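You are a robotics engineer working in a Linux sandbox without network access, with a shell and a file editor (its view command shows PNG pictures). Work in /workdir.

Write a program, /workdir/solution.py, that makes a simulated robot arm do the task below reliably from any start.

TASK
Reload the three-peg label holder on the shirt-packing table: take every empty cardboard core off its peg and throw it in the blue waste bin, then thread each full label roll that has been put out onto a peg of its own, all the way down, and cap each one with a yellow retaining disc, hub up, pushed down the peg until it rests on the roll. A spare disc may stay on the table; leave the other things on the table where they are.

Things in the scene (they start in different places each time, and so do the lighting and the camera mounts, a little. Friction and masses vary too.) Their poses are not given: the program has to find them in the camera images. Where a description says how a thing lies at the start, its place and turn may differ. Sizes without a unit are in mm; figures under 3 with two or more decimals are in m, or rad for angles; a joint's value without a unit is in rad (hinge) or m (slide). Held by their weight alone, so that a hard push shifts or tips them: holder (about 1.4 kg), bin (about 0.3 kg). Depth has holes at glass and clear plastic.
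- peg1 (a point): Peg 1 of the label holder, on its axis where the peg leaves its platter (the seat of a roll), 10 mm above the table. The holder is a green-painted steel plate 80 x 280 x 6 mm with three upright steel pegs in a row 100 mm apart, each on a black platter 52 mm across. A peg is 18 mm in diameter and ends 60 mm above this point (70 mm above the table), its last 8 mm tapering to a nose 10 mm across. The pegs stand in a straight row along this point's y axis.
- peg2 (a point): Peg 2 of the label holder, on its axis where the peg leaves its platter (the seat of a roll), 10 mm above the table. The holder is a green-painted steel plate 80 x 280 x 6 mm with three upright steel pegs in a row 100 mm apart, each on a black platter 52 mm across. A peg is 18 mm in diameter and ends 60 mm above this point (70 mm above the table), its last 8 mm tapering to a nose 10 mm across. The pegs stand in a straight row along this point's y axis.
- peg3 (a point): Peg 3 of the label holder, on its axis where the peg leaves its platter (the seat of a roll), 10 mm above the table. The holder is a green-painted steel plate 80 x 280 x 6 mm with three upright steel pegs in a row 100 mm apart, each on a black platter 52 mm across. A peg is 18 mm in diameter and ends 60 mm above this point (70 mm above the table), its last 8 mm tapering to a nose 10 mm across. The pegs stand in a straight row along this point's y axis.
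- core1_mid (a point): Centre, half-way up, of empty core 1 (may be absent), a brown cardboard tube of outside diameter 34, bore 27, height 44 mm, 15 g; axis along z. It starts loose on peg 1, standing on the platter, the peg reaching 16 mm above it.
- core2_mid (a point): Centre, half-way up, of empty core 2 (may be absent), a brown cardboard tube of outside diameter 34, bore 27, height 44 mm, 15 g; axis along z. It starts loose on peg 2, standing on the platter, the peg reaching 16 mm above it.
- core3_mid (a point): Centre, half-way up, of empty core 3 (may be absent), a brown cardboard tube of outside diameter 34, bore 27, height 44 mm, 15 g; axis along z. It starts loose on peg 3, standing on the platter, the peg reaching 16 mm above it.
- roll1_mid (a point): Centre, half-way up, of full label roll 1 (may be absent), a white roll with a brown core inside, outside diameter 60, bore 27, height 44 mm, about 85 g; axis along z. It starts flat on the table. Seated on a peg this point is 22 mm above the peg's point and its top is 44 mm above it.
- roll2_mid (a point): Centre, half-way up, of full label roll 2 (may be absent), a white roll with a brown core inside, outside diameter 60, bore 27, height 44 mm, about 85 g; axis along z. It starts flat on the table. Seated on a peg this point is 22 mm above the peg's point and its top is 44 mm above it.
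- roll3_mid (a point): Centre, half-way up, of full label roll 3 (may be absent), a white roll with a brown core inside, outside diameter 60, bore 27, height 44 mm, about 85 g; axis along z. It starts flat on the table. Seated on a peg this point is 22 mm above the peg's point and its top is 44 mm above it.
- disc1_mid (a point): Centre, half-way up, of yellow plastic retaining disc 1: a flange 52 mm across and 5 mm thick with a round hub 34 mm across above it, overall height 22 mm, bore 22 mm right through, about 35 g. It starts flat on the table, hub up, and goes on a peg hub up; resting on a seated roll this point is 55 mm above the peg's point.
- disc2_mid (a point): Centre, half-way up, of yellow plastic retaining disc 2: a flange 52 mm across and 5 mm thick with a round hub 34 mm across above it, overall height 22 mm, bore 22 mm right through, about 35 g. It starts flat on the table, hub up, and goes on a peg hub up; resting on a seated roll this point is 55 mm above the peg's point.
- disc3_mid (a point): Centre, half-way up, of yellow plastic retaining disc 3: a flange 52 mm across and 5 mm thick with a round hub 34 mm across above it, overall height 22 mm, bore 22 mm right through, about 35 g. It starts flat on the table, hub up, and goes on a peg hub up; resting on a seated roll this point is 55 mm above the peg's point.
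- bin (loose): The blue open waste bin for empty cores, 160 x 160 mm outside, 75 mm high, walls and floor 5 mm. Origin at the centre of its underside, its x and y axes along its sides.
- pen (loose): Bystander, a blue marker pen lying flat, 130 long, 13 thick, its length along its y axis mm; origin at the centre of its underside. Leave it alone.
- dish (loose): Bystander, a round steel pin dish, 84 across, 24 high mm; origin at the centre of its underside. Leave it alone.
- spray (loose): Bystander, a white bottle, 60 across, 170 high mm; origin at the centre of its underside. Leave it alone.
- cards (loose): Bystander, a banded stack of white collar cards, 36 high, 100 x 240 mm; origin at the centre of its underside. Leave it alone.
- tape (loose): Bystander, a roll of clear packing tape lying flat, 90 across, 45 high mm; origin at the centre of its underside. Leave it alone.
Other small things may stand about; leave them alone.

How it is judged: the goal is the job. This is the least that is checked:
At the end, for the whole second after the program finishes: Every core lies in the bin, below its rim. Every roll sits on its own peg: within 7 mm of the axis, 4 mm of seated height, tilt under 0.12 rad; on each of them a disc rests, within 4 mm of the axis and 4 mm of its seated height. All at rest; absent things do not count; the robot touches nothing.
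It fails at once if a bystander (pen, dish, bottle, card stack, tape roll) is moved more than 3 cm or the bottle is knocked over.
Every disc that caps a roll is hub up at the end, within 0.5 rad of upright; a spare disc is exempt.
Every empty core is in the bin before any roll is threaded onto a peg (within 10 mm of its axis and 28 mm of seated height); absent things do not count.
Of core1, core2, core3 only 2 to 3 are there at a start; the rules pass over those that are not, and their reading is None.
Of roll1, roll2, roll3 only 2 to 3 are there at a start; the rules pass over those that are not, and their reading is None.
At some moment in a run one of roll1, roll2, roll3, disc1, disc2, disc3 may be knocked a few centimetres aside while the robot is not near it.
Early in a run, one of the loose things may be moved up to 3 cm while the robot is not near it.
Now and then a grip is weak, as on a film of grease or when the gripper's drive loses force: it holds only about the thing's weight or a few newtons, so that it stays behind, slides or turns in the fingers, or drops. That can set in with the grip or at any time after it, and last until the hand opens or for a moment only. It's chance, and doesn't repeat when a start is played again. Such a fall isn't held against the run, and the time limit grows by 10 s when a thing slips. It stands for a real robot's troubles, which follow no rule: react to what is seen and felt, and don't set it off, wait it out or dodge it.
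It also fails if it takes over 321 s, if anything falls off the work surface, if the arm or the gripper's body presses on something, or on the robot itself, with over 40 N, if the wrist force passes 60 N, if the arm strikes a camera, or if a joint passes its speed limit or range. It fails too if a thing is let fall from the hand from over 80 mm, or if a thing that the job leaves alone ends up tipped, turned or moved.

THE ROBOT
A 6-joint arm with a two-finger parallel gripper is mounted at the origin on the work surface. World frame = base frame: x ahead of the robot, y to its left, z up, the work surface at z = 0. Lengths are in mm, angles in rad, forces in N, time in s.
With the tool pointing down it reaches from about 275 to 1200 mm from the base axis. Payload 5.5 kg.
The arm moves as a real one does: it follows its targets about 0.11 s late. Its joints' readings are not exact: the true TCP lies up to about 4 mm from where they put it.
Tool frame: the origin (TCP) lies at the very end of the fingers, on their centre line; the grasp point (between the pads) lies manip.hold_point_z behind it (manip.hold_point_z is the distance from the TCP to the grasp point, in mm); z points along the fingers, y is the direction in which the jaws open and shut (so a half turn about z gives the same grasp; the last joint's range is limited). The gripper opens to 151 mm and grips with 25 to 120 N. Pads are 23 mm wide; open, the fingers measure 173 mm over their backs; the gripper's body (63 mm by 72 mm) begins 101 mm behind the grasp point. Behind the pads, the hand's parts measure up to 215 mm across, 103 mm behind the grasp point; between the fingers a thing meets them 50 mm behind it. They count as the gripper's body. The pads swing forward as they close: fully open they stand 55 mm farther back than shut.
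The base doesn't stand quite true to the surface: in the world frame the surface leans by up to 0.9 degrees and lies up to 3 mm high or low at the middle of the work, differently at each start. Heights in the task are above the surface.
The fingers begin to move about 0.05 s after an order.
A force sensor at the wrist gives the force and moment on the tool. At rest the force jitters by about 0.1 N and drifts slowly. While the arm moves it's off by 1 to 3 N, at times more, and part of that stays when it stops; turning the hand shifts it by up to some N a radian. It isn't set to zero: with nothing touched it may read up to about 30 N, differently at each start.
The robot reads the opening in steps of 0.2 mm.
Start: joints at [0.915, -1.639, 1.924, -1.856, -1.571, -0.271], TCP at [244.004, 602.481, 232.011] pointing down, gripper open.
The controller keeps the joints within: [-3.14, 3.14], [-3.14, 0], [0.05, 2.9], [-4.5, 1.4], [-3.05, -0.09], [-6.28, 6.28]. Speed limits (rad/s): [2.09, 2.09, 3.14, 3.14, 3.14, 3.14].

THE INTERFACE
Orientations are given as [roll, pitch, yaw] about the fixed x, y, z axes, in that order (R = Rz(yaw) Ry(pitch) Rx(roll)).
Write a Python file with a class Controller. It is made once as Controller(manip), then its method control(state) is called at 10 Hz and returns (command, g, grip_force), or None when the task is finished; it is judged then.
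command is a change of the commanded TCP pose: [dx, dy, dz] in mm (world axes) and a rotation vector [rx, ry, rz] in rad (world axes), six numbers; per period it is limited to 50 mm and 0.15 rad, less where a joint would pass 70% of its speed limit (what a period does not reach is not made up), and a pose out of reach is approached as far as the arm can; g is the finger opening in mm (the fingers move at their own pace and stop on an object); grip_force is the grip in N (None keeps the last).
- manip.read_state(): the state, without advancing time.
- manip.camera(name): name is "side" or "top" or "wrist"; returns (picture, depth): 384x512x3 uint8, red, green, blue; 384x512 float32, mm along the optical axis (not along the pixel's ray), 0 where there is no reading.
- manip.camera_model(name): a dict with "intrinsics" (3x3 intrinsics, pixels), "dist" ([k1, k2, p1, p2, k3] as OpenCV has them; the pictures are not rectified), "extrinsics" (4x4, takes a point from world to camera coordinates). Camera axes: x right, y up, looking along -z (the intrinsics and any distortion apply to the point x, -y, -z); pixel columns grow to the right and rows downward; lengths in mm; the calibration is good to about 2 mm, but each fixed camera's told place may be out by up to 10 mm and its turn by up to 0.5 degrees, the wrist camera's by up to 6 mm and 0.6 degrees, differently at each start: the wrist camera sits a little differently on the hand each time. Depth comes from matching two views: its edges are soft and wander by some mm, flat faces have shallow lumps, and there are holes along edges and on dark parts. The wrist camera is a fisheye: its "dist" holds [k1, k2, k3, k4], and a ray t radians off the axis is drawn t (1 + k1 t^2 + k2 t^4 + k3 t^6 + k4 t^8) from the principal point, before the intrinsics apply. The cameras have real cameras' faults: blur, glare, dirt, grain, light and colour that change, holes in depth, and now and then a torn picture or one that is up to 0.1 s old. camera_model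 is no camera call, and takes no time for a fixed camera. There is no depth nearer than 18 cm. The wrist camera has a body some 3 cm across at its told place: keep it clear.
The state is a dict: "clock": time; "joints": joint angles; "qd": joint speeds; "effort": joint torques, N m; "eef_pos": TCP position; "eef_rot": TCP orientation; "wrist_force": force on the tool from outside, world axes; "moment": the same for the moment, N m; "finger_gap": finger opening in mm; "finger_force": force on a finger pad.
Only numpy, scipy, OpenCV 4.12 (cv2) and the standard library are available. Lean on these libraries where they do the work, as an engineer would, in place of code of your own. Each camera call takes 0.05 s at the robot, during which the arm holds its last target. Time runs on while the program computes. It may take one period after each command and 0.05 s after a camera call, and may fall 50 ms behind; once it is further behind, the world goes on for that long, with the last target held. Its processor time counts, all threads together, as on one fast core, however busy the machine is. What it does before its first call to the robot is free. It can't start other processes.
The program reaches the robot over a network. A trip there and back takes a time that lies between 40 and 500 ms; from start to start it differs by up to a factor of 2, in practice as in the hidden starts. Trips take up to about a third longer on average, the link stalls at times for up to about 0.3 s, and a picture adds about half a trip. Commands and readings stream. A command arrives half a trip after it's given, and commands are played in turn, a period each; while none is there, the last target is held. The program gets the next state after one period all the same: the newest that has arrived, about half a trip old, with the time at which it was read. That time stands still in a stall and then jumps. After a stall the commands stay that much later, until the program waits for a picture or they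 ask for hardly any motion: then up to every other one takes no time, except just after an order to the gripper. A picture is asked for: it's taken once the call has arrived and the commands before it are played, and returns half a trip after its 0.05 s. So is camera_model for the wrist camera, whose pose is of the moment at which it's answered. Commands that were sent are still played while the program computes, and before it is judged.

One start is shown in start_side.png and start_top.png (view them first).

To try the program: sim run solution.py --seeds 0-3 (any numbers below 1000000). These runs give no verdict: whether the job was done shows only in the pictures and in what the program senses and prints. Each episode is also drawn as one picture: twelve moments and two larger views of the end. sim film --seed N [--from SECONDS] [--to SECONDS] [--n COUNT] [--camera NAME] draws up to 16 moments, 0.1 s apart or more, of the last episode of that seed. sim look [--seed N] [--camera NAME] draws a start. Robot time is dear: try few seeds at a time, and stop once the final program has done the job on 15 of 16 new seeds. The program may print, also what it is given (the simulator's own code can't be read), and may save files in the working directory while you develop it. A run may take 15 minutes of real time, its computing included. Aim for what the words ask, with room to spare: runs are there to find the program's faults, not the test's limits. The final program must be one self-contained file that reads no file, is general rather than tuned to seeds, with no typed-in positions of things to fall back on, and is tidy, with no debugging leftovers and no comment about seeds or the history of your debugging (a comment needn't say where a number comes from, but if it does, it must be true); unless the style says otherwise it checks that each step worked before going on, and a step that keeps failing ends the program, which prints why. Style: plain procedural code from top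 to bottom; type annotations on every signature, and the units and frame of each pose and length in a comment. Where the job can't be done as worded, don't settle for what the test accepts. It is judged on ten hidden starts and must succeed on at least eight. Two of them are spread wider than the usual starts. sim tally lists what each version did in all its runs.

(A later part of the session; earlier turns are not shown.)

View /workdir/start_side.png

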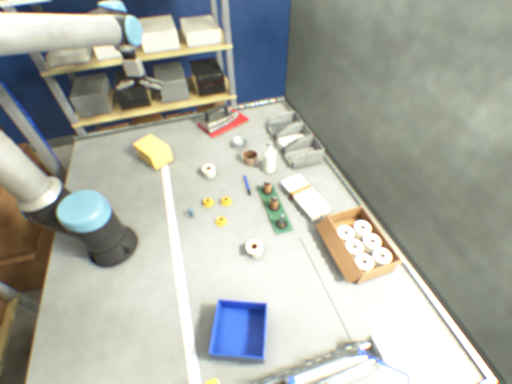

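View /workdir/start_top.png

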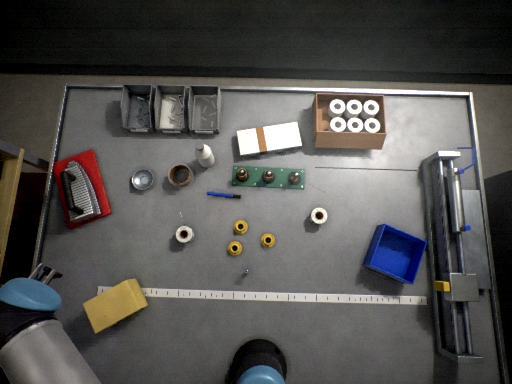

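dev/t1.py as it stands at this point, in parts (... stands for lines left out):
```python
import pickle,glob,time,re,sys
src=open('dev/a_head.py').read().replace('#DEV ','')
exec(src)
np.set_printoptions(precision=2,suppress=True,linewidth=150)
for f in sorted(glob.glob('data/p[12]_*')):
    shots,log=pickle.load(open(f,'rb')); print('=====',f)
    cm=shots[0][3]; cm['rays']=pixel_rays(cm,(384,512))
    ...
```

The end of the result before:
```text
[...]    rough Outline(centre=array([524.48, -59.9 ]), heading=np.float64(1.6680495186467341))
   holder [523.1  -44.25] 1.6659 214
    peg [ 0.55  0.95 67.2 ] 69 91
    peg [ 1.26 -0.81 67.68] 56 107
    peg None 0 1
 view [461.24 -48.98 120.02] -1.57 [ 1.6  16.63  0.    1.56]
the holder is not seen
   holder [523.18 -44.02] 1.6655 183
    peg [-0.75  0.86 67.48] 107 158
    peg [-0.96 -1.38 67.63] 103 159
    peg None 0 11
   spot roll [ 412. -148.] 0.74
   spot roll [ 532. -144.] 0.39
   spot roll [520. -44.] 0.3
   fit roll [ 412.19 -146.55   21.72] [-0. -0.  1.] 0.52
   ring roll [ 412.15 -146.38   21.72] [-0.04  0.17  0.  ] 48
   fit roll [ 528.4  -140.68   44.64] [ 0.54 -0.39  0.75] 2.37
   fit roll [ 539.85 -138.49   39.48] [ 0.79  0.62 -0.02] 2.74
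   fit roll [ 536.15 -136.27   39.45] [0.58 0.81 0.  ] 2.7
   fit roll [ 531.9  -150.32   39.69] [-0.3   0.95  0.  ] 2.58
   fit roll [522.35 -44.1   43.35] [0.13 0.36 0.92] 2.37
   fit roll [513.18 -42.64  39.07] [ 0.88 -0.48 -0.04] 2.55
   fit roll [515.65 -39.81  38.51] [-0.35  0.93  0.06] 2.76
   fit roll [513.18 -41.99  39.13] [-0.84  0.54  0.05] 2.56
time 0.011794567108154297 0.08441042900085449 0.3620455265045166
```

```bash
cd /workdir; python3 - <<'E'
s=open('dev/a_head.py').read()
def rep(a,b):
    global s
    assert s.count(a)==1,a
    s=s.replace(a,b)
rep('''    table: Array  # 4x4, table frame to world frame, mm
    camera''','''    solid: Array  # rows x columns, False where depth is missing or smeared behind an edge
    table: Array  # 4x4, table frame to world frame, mm
    camera''')
rep('''    return View(colour, apply(camera.astype(np.float32), local), table, camera, model)''',
'''    nearest = cv2.erode(np.where(depth > 0, depth, np.float32(1e6)), np.ones((3, 3), np.uint8))
    solid = (depth > 0) & (depth - nearest < 4.0 + 0.008 * depth)
    return View(colour, apply(camera.astype(np.float32), local), solid, table, camera, model)''')
a=s.index('def find_spots'); b=s.index('def fit_pose')
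s=s[:a]+'''def likeness(view: View, kind: str, xy: Array, radius: float, crowding: float) -> Array:
    """Map of how much each place within radius (mm) of xy (mm, table frame) looks like a thing of a kind.

    A thing fills a circle of its own size; what stands in the ring around that counts against it by crowding.
    """
    size = RADIUS[kind]
    own = points_near(view, xy, radius + 2 * size, kind)
    others = points_near(view, xy, radius + 2 * size)
    floors, ceiling, tall = {"core": ([16.0], 66.0, 25.0), "roll": ([27.0, 40.0], 100.0, 25.0),
                             "disc": ([-8.0], 110.0, 62.0)}[kind]  # mm
    body = np.mean([footprint(own[(own[:, 2] > floor) & (own[:, 2] < ceiling)]) for floor in floors], axis=0)
    others = others[others[:, 2] > tall]
    around = footprint(others if kind == "roll" else np.vstack([others, own]))
    return cv2.GaussianBlur(ring_mean(body, 0.0, size) - crowding * ring_mean(around, size + 7, size + 17), (0, 0), 1.0)


def find_spots(view: View, kind: str, xy: Array, radius: float, crowding: float) -> list[Array]:
    """The likeliest places (x, y in mm, table frame) for things of a kind within radius (mm) of xy, best first."""
    score = likeness(view, kind, xy, radius, crowding)
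    spots = []
    for cell in sorted(np.argwhere((score > 0.27) & (score == ndimage.maximum_filter(score, 5))),
                       key=lambda peak: -score[tuple(peak)]):
        spot = cell * MAP_CELL + MAP_ORIGIN
        if np.linalg.norm(spot - xy) < radius and all(np.linalg.norm(spot - s) > 1.5 * RADIUS[kind] for s in spots):
            spots.append(spot)
            #DEV print('   spot', kind, spot, round(float(score[tuple(cell)]),2))
    return spots


'''+s[b:]
rep('''def fit_thing(view: View, kind: str, spot: Array) -> Optional[Thing]:
    """The pose of a thing of a kind at a spot (mm, table frame), however it lies; None if none fits."""
    points = points_near(view, spot, RADIUS[kind] + 8, kind)
    points = points[(points[:, 2] > (2.0 if kind == "disc" else 14.0)) & (points[:, 2] < 100)]
''','''def fit_thing(view: View, kind: str, spot: Array, pegs: Array) -> Optional[Thing]:
    """The pose of a thing of a kind at a spot, however it lies; None if none fits. All mm, table frame."""
    points = points_near(view, spot, RADIUS[kind] + 8, kind)
    points = points[(points[:, 2] > (2.0 if kind == "disc" else 14.0)) & (points[:, 2] < 120)]
    if kind == "roll":
        points = points[cKDTree(pegs).query(points[:, :2])[0] > 13.0]
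''')
s+='''

def is_seated(thing: Optional[Thing], peg: Array) -> bool:
    """Whether a roll or disc sits upright and all the way down on the peg at (x, y) (mm, table frame)."""
    return (thing is not None and np.linalg.norm(thing.centre[:2] - peg) < (8.0 if thing.kind == "roll" else 6.0)
            and abs(thing.centre[2] - SEATED[thing.kind]) < 3.5 and lean_of(thing) < 0.2)


def peg_content(view: View, peg: Array) -> str:
    """What is on the peg at (x, y) (mm, table frame): bare, core, roll, disc (on a roll), or blocked."""
    points = view.points[view.solid & (np.hypot(*np.moveaxis(view.points[..., :2] - peg, -1, 0)) < 32.0)]
    radius = np.linalg.norm(points[:, :2] - peg, axis=1)
    raised = (points[:, 2] > 22.0) & (points[:, 2] < 120.0)
    if len(points) < 150:
        raise Setback("a peg is not seen")
    close, wide = raised[(radius > 13.5) & (radius < 20.0)].mean(), raised[radius > 24.0].mean()
    yellow = points_near(view, peg, 28.0, "disc")
    #DEV print('   peg', peg, len(points), round(close,2), round(wide,2), len(yellow), (yellow[:,2]>13).sum())
    if (yellow[:, 2] > 13.0).sum() > 0.25 * len(points):
        return "disc" if is_seated(fit_thing(view, "disc", peg, peg[None]), peg) else "blocked"
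    if wide > 0.12:
        return "roll" if is_seated(fit_thing(view, "roll", peg, peg[None]), peg) else "blocked"
    return "core" if close > 0.3 else "bare"
'''
rep('''# The height map''','''# The hand.
LINK = 80.0  # mm, length of the links on which the pads swing
GRIP_FORCE = 35.0  # N
GRIP_WIDTH = {"core": 34.0, "roll": 60.0, "disc": 34.0}  # mm; a disc is held by its hub
TIP_DEPTH = {"core": 4.0, "roll": 10.0, "disc": 3.0}  # mm that the fingertips reach past an upright thing's centre
PLAY = 16.0  # mm, by which the jaws open wider than the thing
CARRY = {"core": 102.0, "roll": 88.0, "disc": 88.0}  # mm, height of a carried thing's underside
LOOK_HEIGHT = 100.0  # mm, of the TCP for a close look
SPEED = 380.0  # mm/s, peak
TURN_RATE = 1.35  # rad/s, peak
CONTACT = 6.0  # N, change of wrist force that counts as touching
TRIES = 6  # setbacks after which a part of the job is given up

# The height map''')
open('dev/a_head.py','w').write(s)
E
cat > dev/b_body.py <<'E'


# ---------------------------------------------------------------- the robot and what it knows

@dataclass
class Robot:
    """Everything the procedures share."""
    manip: Any
    state: dict
    sent: Array  # 4x4, commanded tool frame to world frame, mm
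    pose: Array  # the same as a hand pose: mm and rad, table frame
    home: Array  # hand pose at the start, out of the top camera's way
    gap: float  # commanded opening, mm
    models: dict  # the cameras' models, with their pixels' rays
    mount: Array  # 4x4, wrist camera frame to tool frame, mm
    table: Array = field(default_factory=lambda: np.eye(4))  # table frame to world frame, mm
    top_shift: Array = field(default_factory=lambda: np.zeros(2))  # correction of the top camera's place, mm, world
    heights: Array = field(default_factory=lambda: np.zeros(MAP_SHAPE))  # mm above the table
    holder: Optional[Outline] = None
    bin: Optional[Outline] = None
    contents: list[str] = field(default_factory=list)  # what is on each peg
    spots: dict = field(default_factory=dict)  # per kind, where loose things should be: (x, y), mm, table frame
    load: Optional[Thing] = None  # the thing in the hand, with centre (mm) and axis in the tool frame
    width: float = 0.0  # opening on the load, mm
    lost_at: Optional[Array] = None  # where the load left the fingers: (x, y), mm, table frame


def tool_frame(pose: Array) -> Array:
    """4x4, tool frame to table frame (mm), for a hand pose."""
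    return rigid(Rotation.from_euler("xyz", [np.pi, pose[4], pose[3]]), pose[:3])


def measured_tool(state: dict) -> Array:
    """4x4, tool frame to world frame (mm), as the robot reads it."""
    return rigid(Rotation.from_euler("xyz", state["eef_rot"]), state["eef_pos"])


def measured_height(bot: Robot) -> float:
    """Height (mm, table frame) of the TCP as the robot reads it."""
    return float(apply(np.linalg.inv(bot.table), np.asarray(bot.state["eef_pos"]))[2])


def set_table(bot: Robot, table: Array) -> None:
    """Adopt a new table frame (4x4, table to world frame, mm) without shifting the TCP."""
    bot.table = table
    bot.pose[:3] = apply(np.linalg.inv(table), bot.sent[:3, 3])


def carried(load: Thing, pose: Array) -> Thing:
    """A load (tool frame) as a thing in the table frame when the hand has a pose."""
    frame = tool_frame(pose)
    return Thing(load.kind, apply(frame, load.centre), frame[:3, :3] @ load.axis)


def in_hand(thing: Thing, pose: Array) -> Thing:
    """A thing (table frame) as a load in the tool frame when the hand has a pose."""
    frame = np.linalg.inv(tool_frame(pose))
    return Thing(thing.kind, apply(frame, thing.centre), frame[:3, :3] @ thing.axis)


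def underside(thing: Thing) -> float:
    """Height (mm, table frame) of a thing's lowest point."""
    return float(thing.centre[2] - extent(thing.kind, -thing.axis[2]))


def at_height(pose: Array, height: float) -> Array:
    """The same hand pose at another height (mm, table frame)."""
    return np.concatenate([pose[:2], [height], pose[3:]])


def nearest_turn(yaw: float, present: float) -> float:
    """The yaw (rad), give or take whole turns, nearest to the present one that the last joint can take."""
    turns = [turn for turn in yaw % (2 * np.pi) + 2 * np.pi * np.arange(-2, 2) if abs(turn) < 4.4]
    return min(turns, key=lambda turn: abs(turn - present))


# ---------------------------------------------------------------- room for the hand

def retreat(gap: float) -> float:
    """How far (mm) the fingertips stand behind the TCP at an opening (mm)."""
    return LINK - np.sqrt(LINK ** 2 - (gap / 2) ** 2)


def hand_boxes(gap: float, load: Optional[Thing]) -> Array:
    """Boxes (n x 2 corners x 3, mm, tool frame, the +y half only) around the hand and its load."""
    jaw, tip = gap / 2, -retreat(gap)
    boxes = [[(-12, jaw, tip - 30), (12, jaw + 12, tip)],  # pad
             [(-14, jaw, tip - 52), (14, jaw + 24, tip - 30)],  # finger
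             [(-26, jaw, tip - 125), (26, jaw + 34, tip - 52)],  # links
             [(-26, 0, -125), (26, jaw, -66)],
             [(-38, 0, -270), (38, 50, -115)],  # body
             [(38, 0, -250), (105, 30, -198)],  # camera
             [(-70, 0, -420), (70, 70, -270)]]  # wrist
    if load is not None:
        ahead, behind = (np.array([extent(load.kind, sign * part) for part in load.axis]) for sign in (1, -1))
        boxes.append([load.centre - behind, load.centre + ahead])
    return np.array(boxes, dtype=float)


def obstacles(heights: Array, xy: Array, radius: float, floor: float) -> Array:
    """Points (mm, table frame) filling what the map shows above floor (mm) within radius (mm) of xy."""
    cells = np.argwhere(heights > floor)
    tops = np.column_stack([cells * MAP_CELL + MAP_ORIGIN, heights[tuple(cells.T)]])
    tops = tops[np.linalg.norm(tops[:, :2] - xy, axis=1) < radius]
    columns = (tops[None] - np.arange(0.0, 200.0, 25.0)[:, None, None] * UP).reshape(-1, 3)
    return columns[columns[:, 2] > floor]


def clearance(points: Array, pose: Array, boxes: Array, enough: float) -> float:
    """Least distance (mm), up to enough, between points (mm, table frame) and the hand's boxes at a pose."""
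    local = apply(np.linalg.inv(tool_frame(pose)), points)
    local[:, 1] = np.abs(local[:, 1])
    local = local[(local[:, 1] < boxes[:, 1, 1].max() + enough) & (np.abs(local[:, 0]) < 105 + enough)]
    outside = np.maximum(np.maximum(boxes[:, :1] - local, local - boxes[:, 1:]), 0.0)
    return float(np.sqrt((outside ** 2).sum(axis=-1).min(initial=enough ** 2)))


def in_reach(pose: Array) -> bool:
    """Whether a hand pose keeps the wrist well inside the arm's reach."""
    wrist = apply(tool_frame(pose), np.array([0.0, 0.0, -390.0]))  # mm, tool frame
    return 300.0 < np.hypot(*wrist[:2]) < 1100.0 and np.hypot(*pose[:2]) > 280.0


def roomiest(points: Array, poses: list[Array], boxes: Array, yaw: float) -> tuple[Array, float]:
    """The hand pose with most room among points (mm, table frame), and that room (mm).

    Of poses with room enough, the one nearest to a yaw (rad) is taken.
    """
    poses = [np.array([*pose[:3], nearest_turn(pose[3], yaw), pose[4]]) for pose in poses if in_reach(pose)]
    if not poses:
        raise Setback("a thing is out of reach")
    rooms = np.array([clearance(points, pose, boxes, 14.0) for pose in poses])
    best = int(np.argmax(rooms - 1.5 * np.abs(np.array(poses)[:, 3] - yaw)))
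    return poses[best], float(rooms[best])


def without(heights: Array, xy: Array, radius: float) -> Array:
    """The map with everything within radius (mm) of xy (mm, table frame) taken away."""
    x, y = np.indices(MAP_SHAPE) * MAP_CELL + (MAP_ORIGIN - xy)[:, None, None]
    return np.where(np.hypot(x, y) < radius, 0.0, heights)


# ---------------------------------------------------------------- moving

def step(bot: Robot) -> Steps:
    """Command the present hand pose for one period, and notice if the load has gone."""
    target = bot.table @ tool_frame(bot.pose)
    turn = Rotation.from_matrix(target[:3, :3] @ bot.sent[:3, :3].T).as_rotvec()
    change = np.concatenate([target[:3, 3] - bot.sent[:3, 3], turn])
    bot.sent = target
    yield change, bot.gap, GRIP_FORCE
    #DEV LOG.append((bot.state, bot.pose.copy(), measured_height(bot), bot.gap))
    if bot.load is not None and bot.lost_at is None and bot.state["finger_gap"] < bot.width - 6.0:
        bot.lost_at = np.array(bot.state["eef_pos"][:2])


def move(bot: Robot, goal: Array, speed: float = SPEED) -> Steps:
    """Move straight to a hand pose, easing in and out, at up to a speed (mm/s)."""
    start = bot.pose.copy()
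    distance, turn, tilt = np.linalg.norm(goal[:3] - start[:3]), abs(goal[3] - start[3]), abs(goal[4] - start[4])
    if max(abs(start[4]), abs(goal[4])) > 0.3:  # a leaning hand swings the whole arm
        turn, speed = 2.2 * (turn + tilt), min(speed, 200.0)
    duration = max(1.5 * np.hypot(distance / speed, turn / TURN_RATE), 0.075 * np.sqrt(distance), 0.7 * np.sqrt(turn))
    for part in np.linspace(0.0, 1.0, int(duration / PERIOD) + 2)[1:]:
        bot.pose = start + (goal - start) * part ** 2 * (3 - 2 * part)
        yield from step(bot)


def settle(bot: Robot) -> Steps:
    """Wait until the arm stands at the commanded pose, making up for any motion it has left out."""
    for _ in range(3):
        for _ in range(20):
            yield from step(bot)
            error = np.linalg.inv(bot.sent) @ measured_tool(bot.state)
            off = np.linalg.norm(error[:3, 3]) + 200.0 * Rotation.from_matrix(error[:3, :3]).magnitude()  # mm
            if off < 0.6 and np.abs(bot.state["qd"]).max() < 0.02:
                return
        #DEV print('   RESYNC', off)
        if off > 45.0:
            break
        bot.sent = measured_tool(bot.state)
    raise Failure("the arm does not reach the commanded pose")


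def travel(bot: Robot, goal: Array) -> Steps:
    """Go to a hand pose: straight if the way is free, otherwise over what is in it."""
    boxes = hand_boxes(max(bot.gap, bot.state["finger_gap"]), bot.load)
    start, length = bot.pose.copy(), np.linalg.norm(goal[:2] - bot.pose[:2])
    lowest, level = min(start[2], goal[2]), max(start[2], goal[2])
    reach = 130.0 if start[4] == goal[4] == 0 else 450.0  # mm
    points = obstacles(bot.heights, (start[:2] + goal[:2]) / 2, length / 2 + reach, max(lowest - 55.0, 8.0))
    needed = min(clearance(points, end, boxes, 9.0) for end in (start, goal)) - 1.0
    parts = np.linspace(0.0, 1.0, int(length / 25.0 + abs(goal[3] - start[3]) / 0.3 + abs(goal[4] - start[4]) / 0.2) + 2)
    ways = [(start, goal)] + [(at_height(start, h), at_height(goal, h)) for h in level + np.arange(0.0, 151.0, 30.0)]
    for first, last in ways:
        if all(clearance(points, first + (last - first) * part, boxes, 9.0) >= max(needed, 3.0) for part in parts):
            for waypoint in (first, last, goal):
                if not np.allclose(waypoint, bot.pose):
                    yield from move(bot, waypoint)
            return
    raise Setback("there is no free way for the hand")


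def lower(bot: Robot, height: float, speed: float) -> Steps:
    """Lower the TCP to a height (mm, table frame) at a speed (mm/s), stopping on contact.

    Returns the contact force (N, world frame), or None if nothing was touched. The command never runs far
    ahead of the latest reading, which bounds the force however late the readings are.
    """
    resting = np.array(bot.state["wrist_force"])
    for _ in range(200):
        push, actual = bot.state["wrist_force"] - resting, measured_height(bot)
        if np.linalg.norm(push) > CONTACT:
            bot.pose[2] = actual
            yield from step(bot)
            return push
        if actual < height + 0.4 or bot.lost_at is not None:
            return None
        bot.pose[2] = min(bot.pose[2], max(height, bot.pose[2] - speed * PERIOD, actual - 0.4 * speed))
        yield from step(bot)
    raise Failure("the arm does not move down")


def rise(bot: Robot, height: float) -> Steps:
    """Raise the TCP straight up to at least a height (mm, table frame)."""
    if bot.pose[2] < height:
        yield from move(bot, at_height(bot.pose, height), 200.0)


def set_gap(bot: Robot, gap: float) -> Steps:
    """Move the fingers to an opening (mm) and wait until they are there or have stopped on something."""
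    bot.gap, readings = gap, []
    for _ in range(25):
        yield from step(bot)
        readings.append(bot.state["finger_gap"])
        pressing = bot.state["finger_force"] > 0.3 * GRIP_FORCE and gap < readings[-1]
        if abs(readings[-1] - gap) < 1.0 or (pressing and len(readings) > 3 and np.ptp(readings[-3:]) < 0.3):
            return


def release(bot: Robot) -> Steps:
    """Open the fingers and lift them clear."""
    bot.load, bot.lost_at = None, None
    yield from set_gap(bot, bot.width + PLAY)
    yield from rise(bot, max(LOOK_HEIGHT, min(bot.pose[2] + 40.0, 140.0)))


def check_grip(bot: Robot) -> None:
    """Raise a setback if the load has left the fingers."""
    if bot.lost_at is not None:
        raise Setback(f"the {bot.load.kind} slipped out of the fingers")


# ---------------------------------------------------------------- looking

def update_map(bot: Robot, points: Array) -> None:
    """Enter points (mm, table frame) into the map; tall things are never taken off it."""
    seen = height_map(points[(points[:, 2] > -15.0) & (points[:, 2] < 200.0)])
    bot.heights = np.where(np.isnan(seen), bot.heights, np.where(bot.heights > 100.0, np.fmax(seen, bot.heights), seen))


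def survey(bot: Robot) -> Steps:
    """Take the arm out of the way and note the bin and all loose things from the top camera's pictures."""
    if not np.allclose(bot.pose, bot.home):
        yield from travel(bot, bot.home)
        yield from settle(bot)
    pictures, depths = map(np.array, zip(*(bot.manip.camera("top") for _ in range(3))))
    depth = depths.sum(axis=0) / np.maximum((depths > 0).sum(axis=0), 1).astype(np.float32)
    camera = camera_pose(bot.models["top"])
    camera[:2, 3] += bot.top_shift
    view = make_view(np.median(pictures, axis=0), depth, bot.models["top"], camera, 550.0)
    #DEV SHOTS.append(('top', view, bot.pose.copy(), None, bot.state['clock']))
    points = view.points[view.solid]
    update_map(bot, points[np.linalg.norm(points[:, :2] - bot.home[:2], axis=1) > 120.0])
    if bot.holder is None:
        bot.holder = find_outline(view, "holder", PLATE_SIZE, -10.0, 25.0)
        bot.bin = find_outline(view, "bin", (BIN_SIZE, BIN_SIZE), 45.0, 90.0)
        set_table(bot, view.table)
    for kind in TUBES:
        bot.spots[kind] = [spot for spot in find_spots(view, kind, bot.holder.centre, 750.0, 1.2) if is_loose(bot, spot)]


def is_loose(bot: Robot, xy: Array) -> bool:
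    """Whether a place (mm, table frame) is in reach and is neither the bin nor a peg in good order."""
    contents = bot.contents or ["core"] * 3
    on_peg = any(np.linalg.norm(xy - peg) < 18.0 and content != "blocked"
                 for peg, content in zip(pegs_of(bot.holder), contents))
    return not on_peg and np.abs(within(bot.bin, xy)).max() > BIN_SIZE / 2 and 280.0 < np.hypot(*xy) < 1100.0


def wrist_view(bot: Robot, picture: Array, depth: Array, tool: Array) -> View:
    """The view in a wrist picture taken with the tool frame at tool (4x4, to world frame, mm)."""
    return make_view(picture, depth, bot.models["wrist"], tool @ bot.mount, 300.0)


def adopt(bot: Robot, view: View, tool: Array) -> None:
    """Take over a wrist view's table frame and heights, leaving out the hand at tool (4x4, to world frame, mm)."""
    set_table(bot, view.table)
    points = view.points[view.solid]
    points = points[np.linalg.norm(points[:, :2] - view.camera[:2, 3], axis=1) < 1.0 * view.camera[2, 3]]
    local = apply(np.linalg.inv(tool) @ view.table, points)
    ahead = 15.0 if bot.load is None else 50.0  # mm past the TCP
    update_map(bot, points[(np.abs(local[:, 0]) > 50.0) | (np.abs(local[:, 1]) > 100.0) | (local[:, 2] > ahead)])


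def look(bot: Robot) -> Steps:
    """Come to rest and return the wrist camera's view."""
    yield from settle(bot)
    picture, depth = bot.manip.camera("wrist")
    tool = measured_tool(bot.manip.read_state())
    view = wrist_view(bot, picture, depth, tool)
    adopt(bot, view, tool)
    #DEV SHOTS.append(('wrist', view, bot.pose.copy(), bot.load, bot.state['clock']))
    return view


def lookout(bot: Robot, xy: Array, yaw: float, back: float, height: float) -> Array:
    """A free hand pose with the TCP back (mm) behind xy (mm, table frame) and at least at a height (mm)."""
    pose = np.array([*(xy - back * direction(yaw)), height, nearest_turn(yaw, bot.pose[3]), 0.0])
    pose[:2] *= max(1.0, 305.0 / np.hypot(*pose[:2]))
    points = obstacles(bot.heights, pose[:2], 140.0, 40.0)
    while clearance(points, pose, hand_boxes(bot.gap, bot.load), 10.0) < 9.0:
        pose[2] += 8.0
    return pose


def inspect_holder(bot: Robot) -> Steps:
    """Look along the holder and note where it is and what is on each peg."""
    bot.gap = 70.0
    yield from travel(bot, lookout(bot, bot.holder.centre, bot.holder.heading, 125.0, 135.0))
    for reaches in ((6.0, 3.5), (20.0, 10.0, 5.0, 3.5), (35.0, 15.0, 6.0, 3.5)):
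        view = yield from look(bot)
        holder = refine_holder(view, bot.holder, reaches)
        if holder is not None:
            bot.holder = holder
            bot.contents = [peg_content(view, peg) for peg in pegs_of(holder)]
            #DEV print(round(bot.state['clock'],1), 'contents', bot.contents)
            return
    raise Setback("the holder is not seen")


# ---------------------------------------------------------------- calibration

def solve_mount(mount: Array, tools: list[Array], marks: list[Array]) -> tuple[Array, float]:
    """The camera's mount (4x4, camera to tool frame, mm) that makes all sightings of the same marks agree.

    tools are 4x4, tool to world frame; marks are points in mm, camera frame. Also returns the scatter left (mm).
    """
    def corrected(change: Array) -> Array:
        return rigid(Rotation.from_rotvec(change[2:] / 600.0) * Rotation.from_matrix(mount[:3, :3]),
                     mount[:3, 3] + [*change[:2], 0.0])

    def residuals(change: Array) -> Array:
        world = np.array([apply(tool @ corrected(change), points) for tool, points in zip(tools, marks)])
        return np.concatenate([(world - world.mean(axis=0)).ravel(), 0.05 * change])

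    fit = least_squares(residuals, np.zeros(5))
    #DEV print('   mount', fit.x, np.abs(fit.fun).max(), fit.fun.std())
    return corrected(fit.x), float(fit.fun.std())


def calibrate_camera(bot: Robot) -> Steps:
    """Find how the wrist camera sits on the hand by viewing the holder with the hand turned and shifted."""
    rough = bot.holder = Outline(bot.holder.centre, bot.holder.heading % np.pi)
    bot.gap = 70.0
    shots, marks = [], []
    for turn, back, height in ((-np.pi, 0.0, 205.0), (-np.pi / 2, 0.0, 205.0), (0.0, 0.0, 205.0), (0.0, 125.0, 135.0)):
        yield from travel(bot, lookout(bot, rough.centre, rough.heading + turn, back, height))
        yield from settle(bot)
        shots.append((*bot.manip.camera("wrist"), measured_tool(bot.manip.read_state())))
        view = wrist_view(bot, *shots[-1])
        holder = refine_holder(view, rough, (25.0, 12.0, 5.0, 3.5))
        if holder is None:
            raise Setback("the wrist camera does not see the holder")
        cross = holder.centre + 100.0 * direction(holder.heading + np.pi / 2 * np.arange(4))
        marks.append(apply(np.linalg.inv(view.camera), np.column_stack([cross, np.full(4, PLATE_TOP)])))
    mount, scatter = solve_mount(bot.mount, [shot[2] for shot in shots], marks)
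    if scatter > 1.0:
        raise Setback(f"the views of the holder disagree by {scatter:.1f} mm")
    bot.mount = mount
    centre = apply(shots[2][2] @ mount, marks[2]).mean(axis=0)[:2]
    bot.top_shift = centre - rough.centre
    bot.holder, bot.bin.centre = Outline(centre, holder.heading), bot.bin.centre + bot.top_shift
    bot.spots = {kind: [spot + bot.top_shift for spot in spots] for kind, spots in bot.spots.items()}
    bot.heights = ndimage.shift(bot.heights, bot.top_shift / MAP_CELL, order=0)
    for shot in shots:
        adopt(bot, wrist_view(bot, *shot), shot[2])
    yield from inspect_holder(bot)


def calibrate_height(bot: Robot) -> Steps:
    """Find how far behind the fingertips the wrist camera is by touching a peg's top with the shut fingers."""
    bot.gap = 0.0
    peg = pegs_of(bot.holder)[0]
    above = np.array([*peg, PEG_TOP + 25.0, bot.pose[3], 0.0])
    options = [above + [0, 0, 0, turn, 0] for turn in np.arange(0.0, np.pi, np.pi / 4)]
    above, _ = roomiest(obstacles(bot.heights, peg, 130.0, 80.0), options, hand_boxes(70.0, None), bot.pose[3])
    yield from travel(bot, above)
    yield from set_gap(bot, 0.0)
    yield from move(bot, at_height(above, PEG_TOP + 9.0))
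    yield from settle(bot)
    push = yield from lower(bot, PEG_TOP - 10.0, 3.0)
    error = bot.pose[2] - PEG_TOP
    #DEV print('   touch', push, error)
    yield from rise(bot, LOOK_HEIGHT)
    if push is None:
        raise Setback("the fingers did not meet the peg")
    bot.mount[2, 3] -= error
    set_table(bot, bot.table @ rigid(Rotation.identity(), error * UP))


# ---------------------------------------------------------------- picking

def grip_options(thing: Thing) -> tuple[list[Array], float]:
    """Hand poses from which a thing can be gripped, and its width (mm) between the jaws."""
    kind, lean = thing.kind, lean_of(thing)
    heading, all_round = np.arctan2(thing.axis[1], thing.axis[0]), np.arange(24) * np.pi / 12
    point, depth, width = thing.centre, TIP_DEPTH[kind], GRIP_WIDTH[kind]
    if lean < 0.1 or (kind == "core" and lean < 0.6):
        angles = [(yaw, 0.0) for yaw in all_round]
    elif lean < 0.6:  # leaning: along its axis
        angles = [(heading, lean), (heading + np.pi, -lean)]
    elif kind == "core":
        angles, depth = [(heading, 0.0), (heading + np.pi, 0.0)], 9.0
    else:  # fallen: leaning towards the end that belongs up, so that leaning the other way stands it up
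        headings = all_round if lean > 2.8 else [heading, heading + np.pi] if kind == "roll" and lean > 1.4 else [heading]
        tilts = [0.9] if lean > 2.8 else [0.7, 0.45, 0.0]
        angles = [angle for h in headings for tilt in tilts for angle in ((h, tilt), (h + np.pi, -tilt))]
        if kind == "disc":  # by the rim of its flange
            point, depth, width = thing.centre - 8.5 * thing.axis, 8.0, 2 * RADIUS[kind]
    poses = [np.array([*point, yaw, tilt]) for yaw, tilt in angles]
    for pose in poses:
        pose[:3] += (depth + retreat(width)) * tool_frame(pose)[:3, 2]
    return poses, width


def choose_grip(bot: Robot, thing: Thing, yaw: float) -> tuple[Array, float, float]:
    """The best hand pose for gripping a thing, preferably at a yaw (rad); also its width and the room (mm)."""
    poses, width = grip_options(thing)
    own = RADIUS[thing.kind] + (6.0 if lean_of(thing) < 0.1 else 12.0)
    reach = 140.0 if all(pose[4] == 0 for pose in poses) else 420.0  # mm
    points = obstacles(without(bot.heights, thing.centre[:2], own), thing.centre[:2], reach, 8.0)
    found = []
    for tilt in sorted({abs(pose[4]) for pose in poses if in_reach(pose)}, reverse=True):
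        found.append(roomiest(points, [pose for pose in poses if abs(pose[4]) == tilt], hand_boxes(width + PLAY, None), yaw))
        if found[-1][1] > 8.0:
            break
    if not found:
        raise Setback(f"a {thing.kind} is out of reach")
    pose, room = max(found, key=lambda option: option[1])
    return pose, width, room


def examine(bot: Robot, kind: str, spot: Array) -> Steps:
    """Look closely for a loose thing of a kind about a spot (mm, table frame) and return it, or None."""
    bot.gap = GRIP_WIDTH[kind] + PLAY
    yaw = choose_grip(bot, Thing(kind, np.append(spot, HALF_HEIGHT[kind]), UP), bot.holder.heading)[0][3]
    pegs, back, height = pegs_of(bot.holder), 45.0, LOOK_HEIGHT
    for _ in range(4):
        yield from travel(bot, lookout(bot, spot, yaw, back, height))
        view = yield from look(bot)
        places = [place for place in find_spots(view, kind, spot, 110.0, 0.4) if is_loose(bot, place)
                  and all(np.linalg.norm(place - other) > 20.0 for other in bot.spots[kind])]
        places.sort(key=lambda place: np.linalg.norm(place - spot))
        thing = next(filter(None, (fit_thing(view, kind, place, pegs) for place in places[:3])), None)
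        if thing is None and back > 45.0:
            return None
        if thing is None:  # it may be hidden behind the fingers
            back, height = 120.0, 150.0
        elif back > 45.0 or np.linalg.norm(thing.centre[:2] - spot) > 20.0:
            spot, back, height = thing.centre[:2], 45.0, LOOK_HEIGHT
        elif kind != "core" and lean_of(thing) < 0.1:
            if abs(thing.centre[2] - HALF_HEIGHT[kind]) < 2.5:
                thing.centre[2] = HALF_HEIGHT[kind]
            return refine_upright(view, thing) or thing
        else:
            return thing
    return None


def fetch(bot: Robot, kind: str, spares: int = 0) -> Steps:
    """Find a loose thing of a kind and return it, or None; up to spares fallen ones are passed over."""
    for fresh in (False, True):
        if fresh:
            yield from survey(bot)
        fallen = []
        while bot.spots[kind]:
            thing = yield from examine(bot, kind, bot.spots[kind].pop(0))
            if thing is None:
                continue
            if lean_of(thing) > 0.6 and len(fallen) < spares and bot.spots[kind] and not on_holder(bot, thing):
                fallen.append(thing.centre[:2])
                continue
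            bot.spots[kind] += fallen
            return thing
        spares = 0
    return None


def on_holder(bot: Robot, thing: Thing) -> bool:
    """Whether a thing is on or over the holder's plate."""
    return bool(np.all(np.abs(within(bot.holder, thing.centre[:2])) < np.array(PLATE_SIZE) / 2 + 15.0))


def pick(bot: Robot, thing: Thing) -> Steps:
    """Grip a thing and lift it to its carrying height."""
    pose, width, room = choose_grip(bot, thing, bot.pose[3])
    #DEV print(round(bot.state['clock'],1), 'pick', thing, pose, room)
    if room < 1.5:
        raise Setback(f"there is no room to grip the {thing.kind}")
    bot.gap, bot.width = width + PLAY, width
    above = max(pose[2] + 30.0, thing.centre[2] + extent(thing.kind, thing.axis[2]) + 8.0)
    yield from travel(bot, at_height(pose, max(above, LOOK_HEIGHT)))
    yield from set_gap(bot, bot.gap)
    yield from move(bot, at_height(pose, above))
    yield from settle(bot)
    for height, speed in ((pose[2] + 7.0, 35.0), (pose[2], 15.0)):
        if (yield from lower(bot, height, speed)) is not None:
            raise Setback(f"the fingers met something on the way to the {thing.kind}")
    yield from set_gap(bot, width - 12.0)
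    #DEV print('   gripped', bot.state['finger_gap'], bot.state['finger_force'])
    if abs(bot.state["finger_gap"] - width) > (4.0 if lean_of(thing) < 0.1 else 10.0):
        raise Setback(f"the fingers did not close on the {thing.kind}")
    bot.load, bot.width = in_hand(thing, bot.pose), min(width, bot.state["finger_gap"])
    bot.load.centre[1] = 0.0  # the jaws centre it
    yield from rise(bot, bot.pose[2] + max(CARRY[thing.kind] - underside(thing), 25.0))
    if not on_holder(bot, thing):
        bot.heights = without(bot.heights, thing.centre[:2], RADIUS[thing.kind] + 10.0)


def measure_load(bot: Robot, view: View) -> bool:
    """Measure where an upright roll or disc sits in the fingers; False if it has turned or slid too far."""
    check_grip(bot)
    expected = carried(bot.load, bot.pose)
    points = points_near(view, expected.centre[:2], RADIUS[expected.kind] + 4.0, expected.kind)
    points = points[points[:, 2] > underside(expected) - 12.0]
    if expected.kind == "roll":  # leave out the fingers, which are as colourless as the roll
        points = points[np.abs(apply(np.linalg.inv(tool_frame(bot.pose)), points)[:, 1]) < 24.0]
    if len(points) < 60:
        return False
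    fitted, misfit = fit_pose(expected, points[::max(1, len(points) // 250)], float(np.percentile(points[:, 2], 90)))
    #DEV print('   load', len(points), in_hand(fitted,bot.pose).centre-bot.load.centre, fitted.axis, round(misfit,2))
    slid = expected.centre[2] - fitted.centre[2]
    if misfit > 2.0 or lean_of(fitted) > 0.15 or abs(slid) > 8.0:
        return False
    if abs(slid) > 2.5:
        expected.centre[2] -= slid
    seen = refine_upright(view, expected)
    if seen is not None:
        #DEV print('   load ring', in_hand(seen,bot.pose).centre-bot.load.centre)
        bot.load = in_hand(seen, bot.pose)
    return seen is not None


# ---------------------------------------------------------------- placing

def free_place(bot: Robot, tilt: float) -> Array:
    """The nearest hand pose, at a tilt (rad), that stands the load on a free part of the table."""
    boxes = hand_boxes(bot.width + PLAY, bot.load)
    level = np.array([0.0, 0.0, 0.0, 0.0, tilt])
    pad = retreat(bot.width) * np.cos(tilt) - 12.0 * abs(np.sin(tilt))  # mm, its lowest corner above the TCP
    height = max(-underside(carried(bot.load, level)), 3.0 - pad)
    busy = bot.heights > 8.0
    busy |= cv2.dilate(footprint(np.column_stack([pegs_of(bot.holder), np.zeros(3)])), np.ones((25, 25), np.uint8)) > 0
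    xy = np.argwhere(ndimage.distance_transform_edt(np.pad(~busy, 1))[1:-1:5, 1:-1:5] * MAP_CELL > 75.0)
    xy = xy * 5 * MAP_CELL + MAP_ORIGIN
    xy = xy[(np.hypot(*xy.T) > 340.0) & (np.hypot(*xy.T) < 800.0)]
    for place in xy[np.argsort(np.linalg.norm(xy - bot.pose[:2], axis=1))][:60:3]:
        poses = [np.array([*place, height, yaw, tilt]) for yaw in bot.pose[3] + np.arange(12) * np.pi / 6]
        if any(map(in_reach, poses)):
            pose, room = roomiest(obstacles(bot.heights, place, 420.0 if tilt else 140.0, 8.0), poses, boxes, bot.pose[3])
            if room > 12.0:
                return pose
    raise Failure(f"there is no free place to put the {bot.load.kind} down")


def put_down(bot: Robot) -> Steps:
    """Stand the load on a free part of the table, as nearly upright as the hand can lean, and let it go."""
    kind, axis = bot.load.kind, bot.load.axis
    tilt = float(np.clip(-np.arctan2(axis[0], -axis[2]), -1.1, 1.1))
    pose = free_place(bot, tilt if abs(tilt) > 0.1 else 0.0)
    #DEV print(round(bot.state['clock'],1), 'put down', bot.load, pose)
    upright = np.append(bot.pose[:4], 0.0)
    yield from travel(bot, at_height(upright, max(bot.pose[2], 115.0)))
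    yield from travel(bot, np.array([*pose[:2], 115.0, pose[3], 0.0]))
    yield from travel(bot, at_height(pose, 115.0))
    yield from move(bot, at_height(pose, pose[2] + 35.0))
    yield from settle(bot)
    yield from lower(bot, pose[2] + 0.5, 15.0)
    check_grip(bot)
    bot.spots[kind].insert(0, carried(bot.load, bot.pose).centre[:2])
    yield from release(bot)
    yield from travel(bot, np.append(bot.pose[:4], 0.0))


def look_into_bin(bot: Robot) -> Steps:
    """Look into the bin, note where it stands now, and return the number of cores below its rim."""
    yaw = min((nearest_turn(bot.bin.heading + side * np.pi / 2, bot.pose[3]) for side in range(4)),
              key=lambda turn: abs(turn - bot.pose[3]))
    for back, height in ((85.0, 125.0), (100.0, 190.0)):
        yield from travel(bot, lookout(bot, bot.bin.centre, yaw, back, height))
        view = yield from look(bot)
        try:
            bot.bin = find_outline(view, "bin", (BIN_SIZE, BIN_SIZE), 62.0, 85.0)
        except Setback:
            continue
        cores = find_spots(view, "core", bot.bin.centre, BIN_SIZE, 0.0)
        #DEV print('   bin', bot.bin)
        return sum(np.abs(within(bot.bin, core)).max() < BIN_SIZE / 2 for core in cores)
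    raise Setback("the bin is not seen")


def bin_core(bot: Robot) -> Steps:
    """Set the core in the hand on the freest part of the bin's floor."""
    check_grip(bot)
    yield from travel(bot, np.append(bot.pose[:4], 0.0))
    yield from look_into_bin(bot)
    check_grip(bot)
    yaw = bot.pose[3] + (bot.bin.heading - bot.pose[3] + np.pi / 4) % (np.pi / 2) - np.pi / 4
    height = BIN_FLOOR + bot.pose[2] - underside(carried(bot.load, bot.pose))
    poses = [np.array([*(bot.bin.centre + shift * direction(yaw)), height, yaw, 0.0]) for shift in (0.0, 44.0, -44.0)]
    pose, room = roomiest(obstacles(bot.heights, bot.bin.centre, 140.0, 15.0), poses,
                          hand_boxes(bot.width + PLAY, bot.load), yaw)
    #DEV print(round(bot.state['clock'],1), 'bin', pose, room)
    yield from travel(bot, at_height(pose, bot.pose[2]))
    yield from move(bot, at_height(pose, height + BIN_RIM))
    yield from settle(bot)
    if (yield from lower(bot, height + 12.0, 45.0)) is None:
        yield from lower(bot, height + 0.5, 15.0)
    if bot.lost_at is None and bot.pose[2] > height + 55.0:
        raise Setback("the core met something at the bin's rim")
    yield from release(bot)


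def slide_down(bot: Robot, seat: float) -> Steps:
    """Lower the load over the peg until it is pressed on its seat, with the TCP then at seat (mm, table frame).

    Where it catches on the way, it is lifted a little and moved the way the peg pushes it.
    """
    entry = seat + PEG_TOP - SEATED[bot.load.kind] + HALF_HEIGHT[bot.load.kind]  # its underside meets the peg's top
    for _ in range(5):
        push = None
        for height, speed in ((max(entry - 11.0, seat + 4.0), 12.0), (seat + 4.0, 30.0), (seat - 3.0, 5.0)):
            if push is None and bot.pose[2] > height + 0.5:
                push = yield from lower(bot, height, speed)
        check_grip(bot)
        #DEV print('   slide', push, round(bot.pose[2]-seat,2))
        if bot.pose[2] < seat + 3.0:
            return
        sideways = np.linalg.norm(push[:2])
        if sideways < 2.0:
            break
        yield from move(bot, bot.pose + [*(1.2 * push[:2] / sideways), 2.5, 0.0, 0.0])
        yield from settle(bot)
    raise Setback(f"the {bot.load.kind} does not go down the peg")


def thread(bot: Robot, index: int) -> Steps:
    """Put the roll or disc in the hand on a peg."""
    kind, peg = bot.load.kind, pegs_of(bot.holder)[index]
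    drop = bot.pose[2] - carried(bot.load, bot.pose).centre[2]  # mm from the TCP down to the load's centre
    poses = [np.array([*peg, SEATED[kind] + drop, bot.holder.heading + turn, 0.0]) for turn in np.arange(24) * np.pi / 12]
    points = obstacles(without(bot.heights, peg, 40.0), peg, 140.0, 14.0)
    seated, room = roomiest(points, poses, hand_boxes(bot.width + PLAY, None), bot.holder.heading)
    #DEV print(round(bot.state['clock'],1), 'thread', kind, index, seated, room)
    if room < 1.5:
        raise Failure(f"there is no room for the hand at peg {index + 1}")
    yield from travel(bot, lookout(bot, peg, seated[3], 45.0, CARRY[kind] + HALF_HEIGHT[kind] + drop))
    view = yield from look(bot)
    if not measure_load(bot, view):
        raise Setback(f"the {kind} has shifted in the fingers")
    bot.holder = refine_holder(view, bot.holder) or bot.holder
    shift = np.append(pegs_of(bot.holder)[index], SEATED[kind]) - carried(bot.load, bot.pose).centre
    seated = bot.pose + [*shift, 0.0, 0.0]
    yield from move(bot, at_height(seated, bot.pose[2]))
    yield from move(bot, at_height(seated, seated[2] + PEG_TOP - SEATED[kind] + HALF_HEIGHT[kind] + 4.0))
    yield from settle(bot)
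    yield from slide_down(bot, seated[2])
    yield from release(bot)


# ---------------------------------------------------------------- the job

def recover(bot: Robot) -> Steps:
    """After a setback, get the hand empty, upright and clear of everything, and look at the holder again."""
    if bot.load is not None and bot.lost_at is None:
        yield from rise(bot, 115.0)
        yield from settle(bot)
    if bot.load is not None and bot.lost_at is None:
        try:
            yield from put_down(bot)
        except Setback as setback:
            if bot.load is not None and bot.lost_at is None:
                raise Failure(f"the {bot.load.kind} cannot be put down: {setback}") from setback
    if bot.lost_at is not None:
        bot.spots[bot.load.kind].insert(0, bot.lost_at)
    yield from release(bot)
    yield from travel(bot, np.append(bot.pose[:4], 0.0))
    if bot.contents:
        yield from inspect_holder(bot)


def persist(bot: Robot, procedure: Any, *arguments: Any) -> Steps:
    """Run a procedure, recovering from its setbacks and starting it again, a limited number of times."""
    reason = None
    for _ in range(TRIES):
        try:
            if reason is not None:
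                yield from recover(bot)
            return (yield from procedure(bot, *arguments))
        except Setback as setback:
            reason = setback
            print(f"{bot.state['clock']:.0f} s: {setback}")
    raise Failure(f"{procedure.__name__} keeps failing: {reason}")


def take(bot: Robot, thing: Thing) -> Steps:
    """Pick a loose thing up; if that fails before it is held, remember where it lies."""
    try:
        yield from pick(bot, thing)
    except Setback:
        bot.spots[thing.kind].insert(0, thing.centre[:2])
        raise


def clear_cores(bot: Robot, total: int) -> Steps:
    """Move cores from the pegs, or from where they fell, until the bin is seen to hold all of them."""
    for _ in range(total + 2):
        if "core" in bot.contents:
            index = bot.contents.index("core")
            yield from pick(bot, Thing("core", np.append(pegs_of(bot.holder)[index], SEATED["core"]), UP))
            bot.contents[index] = "bare"
        elif (yield from look_into_bin(bot)) >= total:
            yield from inspect_holder(bot)
            if "core" not in bot.contents:
                return
            continue
        else:
            core = yield from fetch(bot, "core")
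            if core is None:
                raise Setback("a core is neither in the bin nor in sight")
            yield from take(bot, core)
        yield from bin_core(bot)
    raise Setback("the cores are not all in the bin")


def mount_one(bot: Robot, kind: str, count: int) -> Steps:
    """See to it that more than count pegs hold a roll (or a disc); returns False if no such thing is left."""
    needs = "bare" if kind == "roll" else "roll"
    for _ in range(4):
        if bot.contents.count(kind) > count:
            return True
        thing = yield from fetch(bot, kind, 3 - count - bot.contents.count("roll") if kind == "disc" else 0)
        if thing is None:
            return False
        yield from take(bot, thing)
        check_grip(bot)
        if lean_of(thing) > 0.6:
            yield from put_down(bot)
            continue
        yield from travel(bot, np.append(bot.pose[:4], 0.0))
        if not measure_load(bot, (yield from look(bot))):
            raise Setback(f"the {kind} has shifted in the fingers")
        if needs not in bot.contents and "blocked" in bot.contents:
            raise Setback(f"no peg is ready for the {kind}")
        index = bot.contents.index(needs)
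        yield from thread(bot, index)
        yield from inspect_holder(bot)
        if bot.contents[index] != kind:
            bot.spots[kind].insert(0, pegs_of(bot.holder)[index])
            raise Setback(f"the {kind} is not seated on peg {index + 1}")
        return True
    raise Setback(f"the {kind} does not stand up")


def job(bot: Robot) -> Steps:
    """The whole task."""
    yield from persist(bot, survey)
    yield from persist(bot, calibrate_camera)
    yield from persist(bot, calibrate_height)
    yield from persist(bot, clear_cores, bot.contents.count("core"))
    rolls = 0
    while rolls < 3 and (yield from persist(bot, mount_one, "roll", rolls)):
        rolls += 1
    for discs in range(rolls):
        if not (yield from persist(bot, mount_one, "disc", discs)):
            raise Failure("no disc is left for a roll")
    print(f"done after {bot.state['clock']:.0f} s: {rolls} rolls threaded and capped")


class Controller:
    """Runs the job, one command per call."""

    def __init__(self, manip: Any) -> None:
        models = {name: dict(manip.camera_model(name)) for name in ("top", "wrist")}
        for model in models.values():
            model["rays"] = pixel_rays(model, (384, 512))
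        state = manip.read_state()
        tool = measured_tool(state)
        pose = np.array([*state["eef_pos"], state["eef_rot"][2], 0.0])
        mount = np.linalg.inv(tool) @ camera_pose(models["wrist"])
        self.bot = Robot(manip, state, tool, pose, pose.copy(), float(state["finger_gap"]), models, mount)
        self.steps = job(self.bot)

    def control(self, state: dict) -> Optional[Command]:
        self.bot.state = state
        try:
            return next(self.steps, None)
        except Failure as failure:
            print(f"stopped after {state['clock']:.0f} s: {failure}")
            return None
E
cat > dev/build.py <<'E'
import re,sys
src=open('/workdir/dev/a_head.py').read()+open('/workdir/dev/b_body.py').read()
open('/workdir/solution.py','w').write(re.sub(r'^ *#DEV .*\n','',src,flags=re.M))
dev=src.replace('#DEV ','')+'''

import pickle, time, traceback, builtins
LOG=[]; SHOTS=[]; TEXT=[]
np.set_printoptions(precision=2,suppress=True,linewidth=170)
def print(*a):
    t=' '.join(map(str,a)); TEXT.append(t)
    if not t.startswith('   '): builtins.print(t) if t.split()[1:2]==['s:'] or t.startswith(('done','stopped','Trace','TEST')) else None
_control=Controller.control
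def _dump(self):
    name='/workdir/data/r_%d'%(time.time_ns()//1000%10**10)
    shots=[(n,dict(colour=v.colour.astype('f2'),points=v.points,solid=v.solid,table=v.table,camera=v.camera,model={k:v.model[k] for k in('intrinsics','dist')}),p,None if l is None else (l.kind,l.centre,l.axis),t) for n,v,p,l,t in SHOTS]
    pickle.dump((shots,LOG,self.bot.heights),open(name+'.pkl','wb')); open(name+'.txt','w').write('\\n'.join(TEXT)+'\\n'); builtins.print(name)
def control(self,state):
    try: r=_control(self,state)
    except Exception: print(traceback.format_exc()); r=None
    if r is not None and np.linalg.norm(state['wrist_force']-LOG[0][0]['wrist_force'] if LOG else 0)>52: print('TEST force abort'); r=None
    if r is None or state['clock']>316: _dump(self); return None
    return r
Controller.control=control
'''
if len(sys.argv)>1: dev+=open(sys.argv[1]).read()
open('/workdir/dev/devsol.py','w').write(dev)
E
python3 dev/build.py
cat > dev/t1.py <<'E'
import pickle,glob,time,re,sys
exec(open('dev/a_head.py').read().replace('#DEV ',''))
np.set_printoptions(precision=2,suppress=True,linewidth=150)
for f in sorted(glob.glob('data/p[12]_*')):
    shots,log=pickle.load(open(f,'rb')); print('=====',f)
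    cm=shots[0][3]; cm['rays']=pixel_rays(cm,(384,512))
    ds=np.array([shots[0][2],shots[1][2]]); d=ds.sum(0)/np.maximum((ds>0).sum(0),1)
    v=make_view((shots[0][1]/2+shots[1][1]/2),d.astype('f4'),cm,camera_pose(cm),550)
    H=find_outline(v,'holder',PLATE_SIZE,-10,25)
    for k in TUBES: find_spots(v,k,H.centre,750,1.2)
    if 'p1' in f: continue
    for n,im,d,cm,st in shots[3:4]:
        cm['rays']=pixel_rays(cm,(384,512))
        v=make_view(im,d,cm,camera_pose(cm),300)
        h=refine_holder(v,H,(20,10,5,3.5))
        print([peg_content(v,p) for p in pegs_of(h)])
E
python3 dev/t1.py | grep -v 'holder'
```

```text
===== data/p1_1799215784.pkl
   spot core [504.  40.] 0.76
   spot core [ 536. -156.] 0.45
   spot roll [520. 408.] 0.64
   spot roll [412. -44.] 0.61
   spot roll [508. 300.] 0.58
   spot roll [1012.  216.] 0.3
   spot roll [ 540. -156.] 0.29
   spot roll [252. 492.] 0.29
   spot roll [1000.  324.] 0.28
   spot roll [ 420. -636.] 0.28
   spot disc [ 384. -168.] 0.88
   spot disc [384. 332.] 0.83
   spot disc [412. 172.] 0.81
   spot disc [ 816. -208.] 0.43
===== data/p2_1799215985349676448.pkl
   spot core [684. 124.] 0.65
   spot core [684.  24.] 0.57
   spot core [692. -76.] 0.53
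   spot roll [392. 240.] 0.61
   spot roll [544. 292.] 0.58
   spot roll [ 524. -180.] 0.55
   spot roll [ 820. -228.] 0.37
   spot roll [692. 732.] 0.33
   spot roll [684. 124.] 0.32
   spot roll [500. 692.] 0.32
   spot roll [ 832. -440.] 0.32
   spot roll [688.  24.] 0.31
   spot roll [ 404. -656.] 0.3
   spot roll [696. -80.] 0.28
   spot roll [532. 640.] 0.27
   spot disc [476. 184.] 0.9
   spot disc [464.  24.] 0.9
   spot disc [492. 388.] 0.88
   spot disc [264. 468.] 0.33
   peg [689.18 -72.85] 465 0.74 0.0 13 13
   peg [685.12  27.07] 573 0.89 0.0 12 12
   peg [681.06 126.98] 476 0.74 0.0 13 13
['core', 'core', 'core']
===== data/p2_1799215985846036754.pkl
   spot core [ 580. -156.] 0.78
   spot core [620.  40.] 0.75
   spot core [600. -60.] 0.69
   spot roll [416. -16.] 0.54
   spot roll [428. 176.] 0.49
   spot roll [ 820. -432.] 0.35
   spot roll [ 816. -220.] 0.34
   spot roll [ 384. -652.] 0.33
   spot roll [ 972. -432.] 0.3
   spot roll [624.  40.] 0.3
   spot roll [ 580. -156.] 0.29
   spot roll [1008.  200.] 0.29
   spot roll [ 432. -648.] 0.29
   spot roll [600. -60.] 0.29
   spot roll [584. 672.] 0.28
   spot roll [536. 652.] 0.28
   spot disc [ 484. -124.] 0.91
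   spot disc [508. 220.] 0.91
   spot disc [364. 316.] 0.91
   spot disc [200. 440.] 0.33
   spot disc [264. 468.] 0.33
   peg [ 584.08 -160.75] 458 0.84 0.0 0 0
   peg [604.5  -62.86] 553 0.86 0.0 2 2
   peg [624.92  35.03] 454 0.81 0.0 0 0
['core', 'core', 'core']
===== data/p2_1799215986350976067.pkl
   spot core [624. -44.] 0.59
   spot core [ 584. -236.] 0.47
   spot roll [468.  60.] 0.64
   spot roll [ 460. -160.] 0.57
   spot roll [428. -40.] 0.56
   spot roll [ 832. -212.] 0.42
   spot roll [ 832. -424.] 0.31
   spot roll [ 988. -440.] 0.29
   spot roll [1020.  196.] 0.28
   spot disc [560. 344.] 0.91
   spot disc [424. 328.] 0.9
   spot disc [496. 492.] 0.89
   spot disc [ 588. -240.] 0.36
   spot disc [628. -44.] 0.3
   spot disc [ 604. -136.] 0.28
   peg [ 567.99 -247.26] 460 0.72 0.0 0 0
   peg [ 588.7  -149.43] 559 0.0 0.0 0 0
   peg [609.41 -51.6 ] 482 0.72 0.0 0 0
['core', 'bare', 'core']
===== data/p2_1799215992943571045.pkl
   spot core [ 508. -120.] 0.79
   spot core [520.  76.] 0.74
   spot roll [500. 292.] 0.64
   spot roll [ 404. -140.] 0.62
   spot roll [548. 196.] 0.61
   spot roll [ 828. -432.] 0.34
   spot roll [620. 692.] 0.32
   spot roll [ 388. -652.] 0.31
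   spot roll [524. 644.] 0.3
   spot roll [520.  80.] 0.3
   spot roll [ 436. -652.] 0.29
   spot roll [572. 668.] 0.28
   spot roll [492. 688.] 0.27
   spot disc [576. 328.] 0.92
   spot disc [692.  88.] 0.92
   spot disc [ 372. -240.] 0.91
   spot disc [260. 464.] 0.37
   spot disc [204. 428.] 0.35
   spot disc [200. 576.] 0.32
   peg [ 506.58 -123.06] 485 0.72 0.0 9 9
   peg [512.77 -23.25] 601 0.0 0.0 0 0
   peg [518.97  76.55] 486 0.73 0.0 0 0
['core', 'bare', 'core']
===== data/p2_1799216039297841537.pkl
   spot core [516.  52.] 0.77
   spot core [524. -44.] 0.71
   spot core [ 532. -144.] 0.47
   spot roll [ 412. -148.] 0.66
   spot roll [360. 336.] 0.65
   spot roll [ 824. -220.] 0.38
   spot roll [1016.  204.] 0.32
   spot roll [ 832. -432.] 0.32
   spot roll [ 396. -660.] 0.29
   spot roll [ 984. -436.] 0.29
   spot roll [528. -44.] 0.27
   spot disc [412. 108.] 0.91
   spot disc [528. 188.] 0.91
   spot disc [508. 340.] 0.91
   spot disc [200. 432.] 0.37
   spot disc [260. 468.] 0.31
   spot disc [136. 540.] 0.3
   spot disc [200. 584.] 0.28
   peg [ 529.25 -146.  ] 456 0.75 0.0 57 57
   peg [519.95 -46.43] 474 0.85 0.0 18 18
   peg [510.66  53.14] 470 0.68 0.0 30 30
['core', 'core', 'core']
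```

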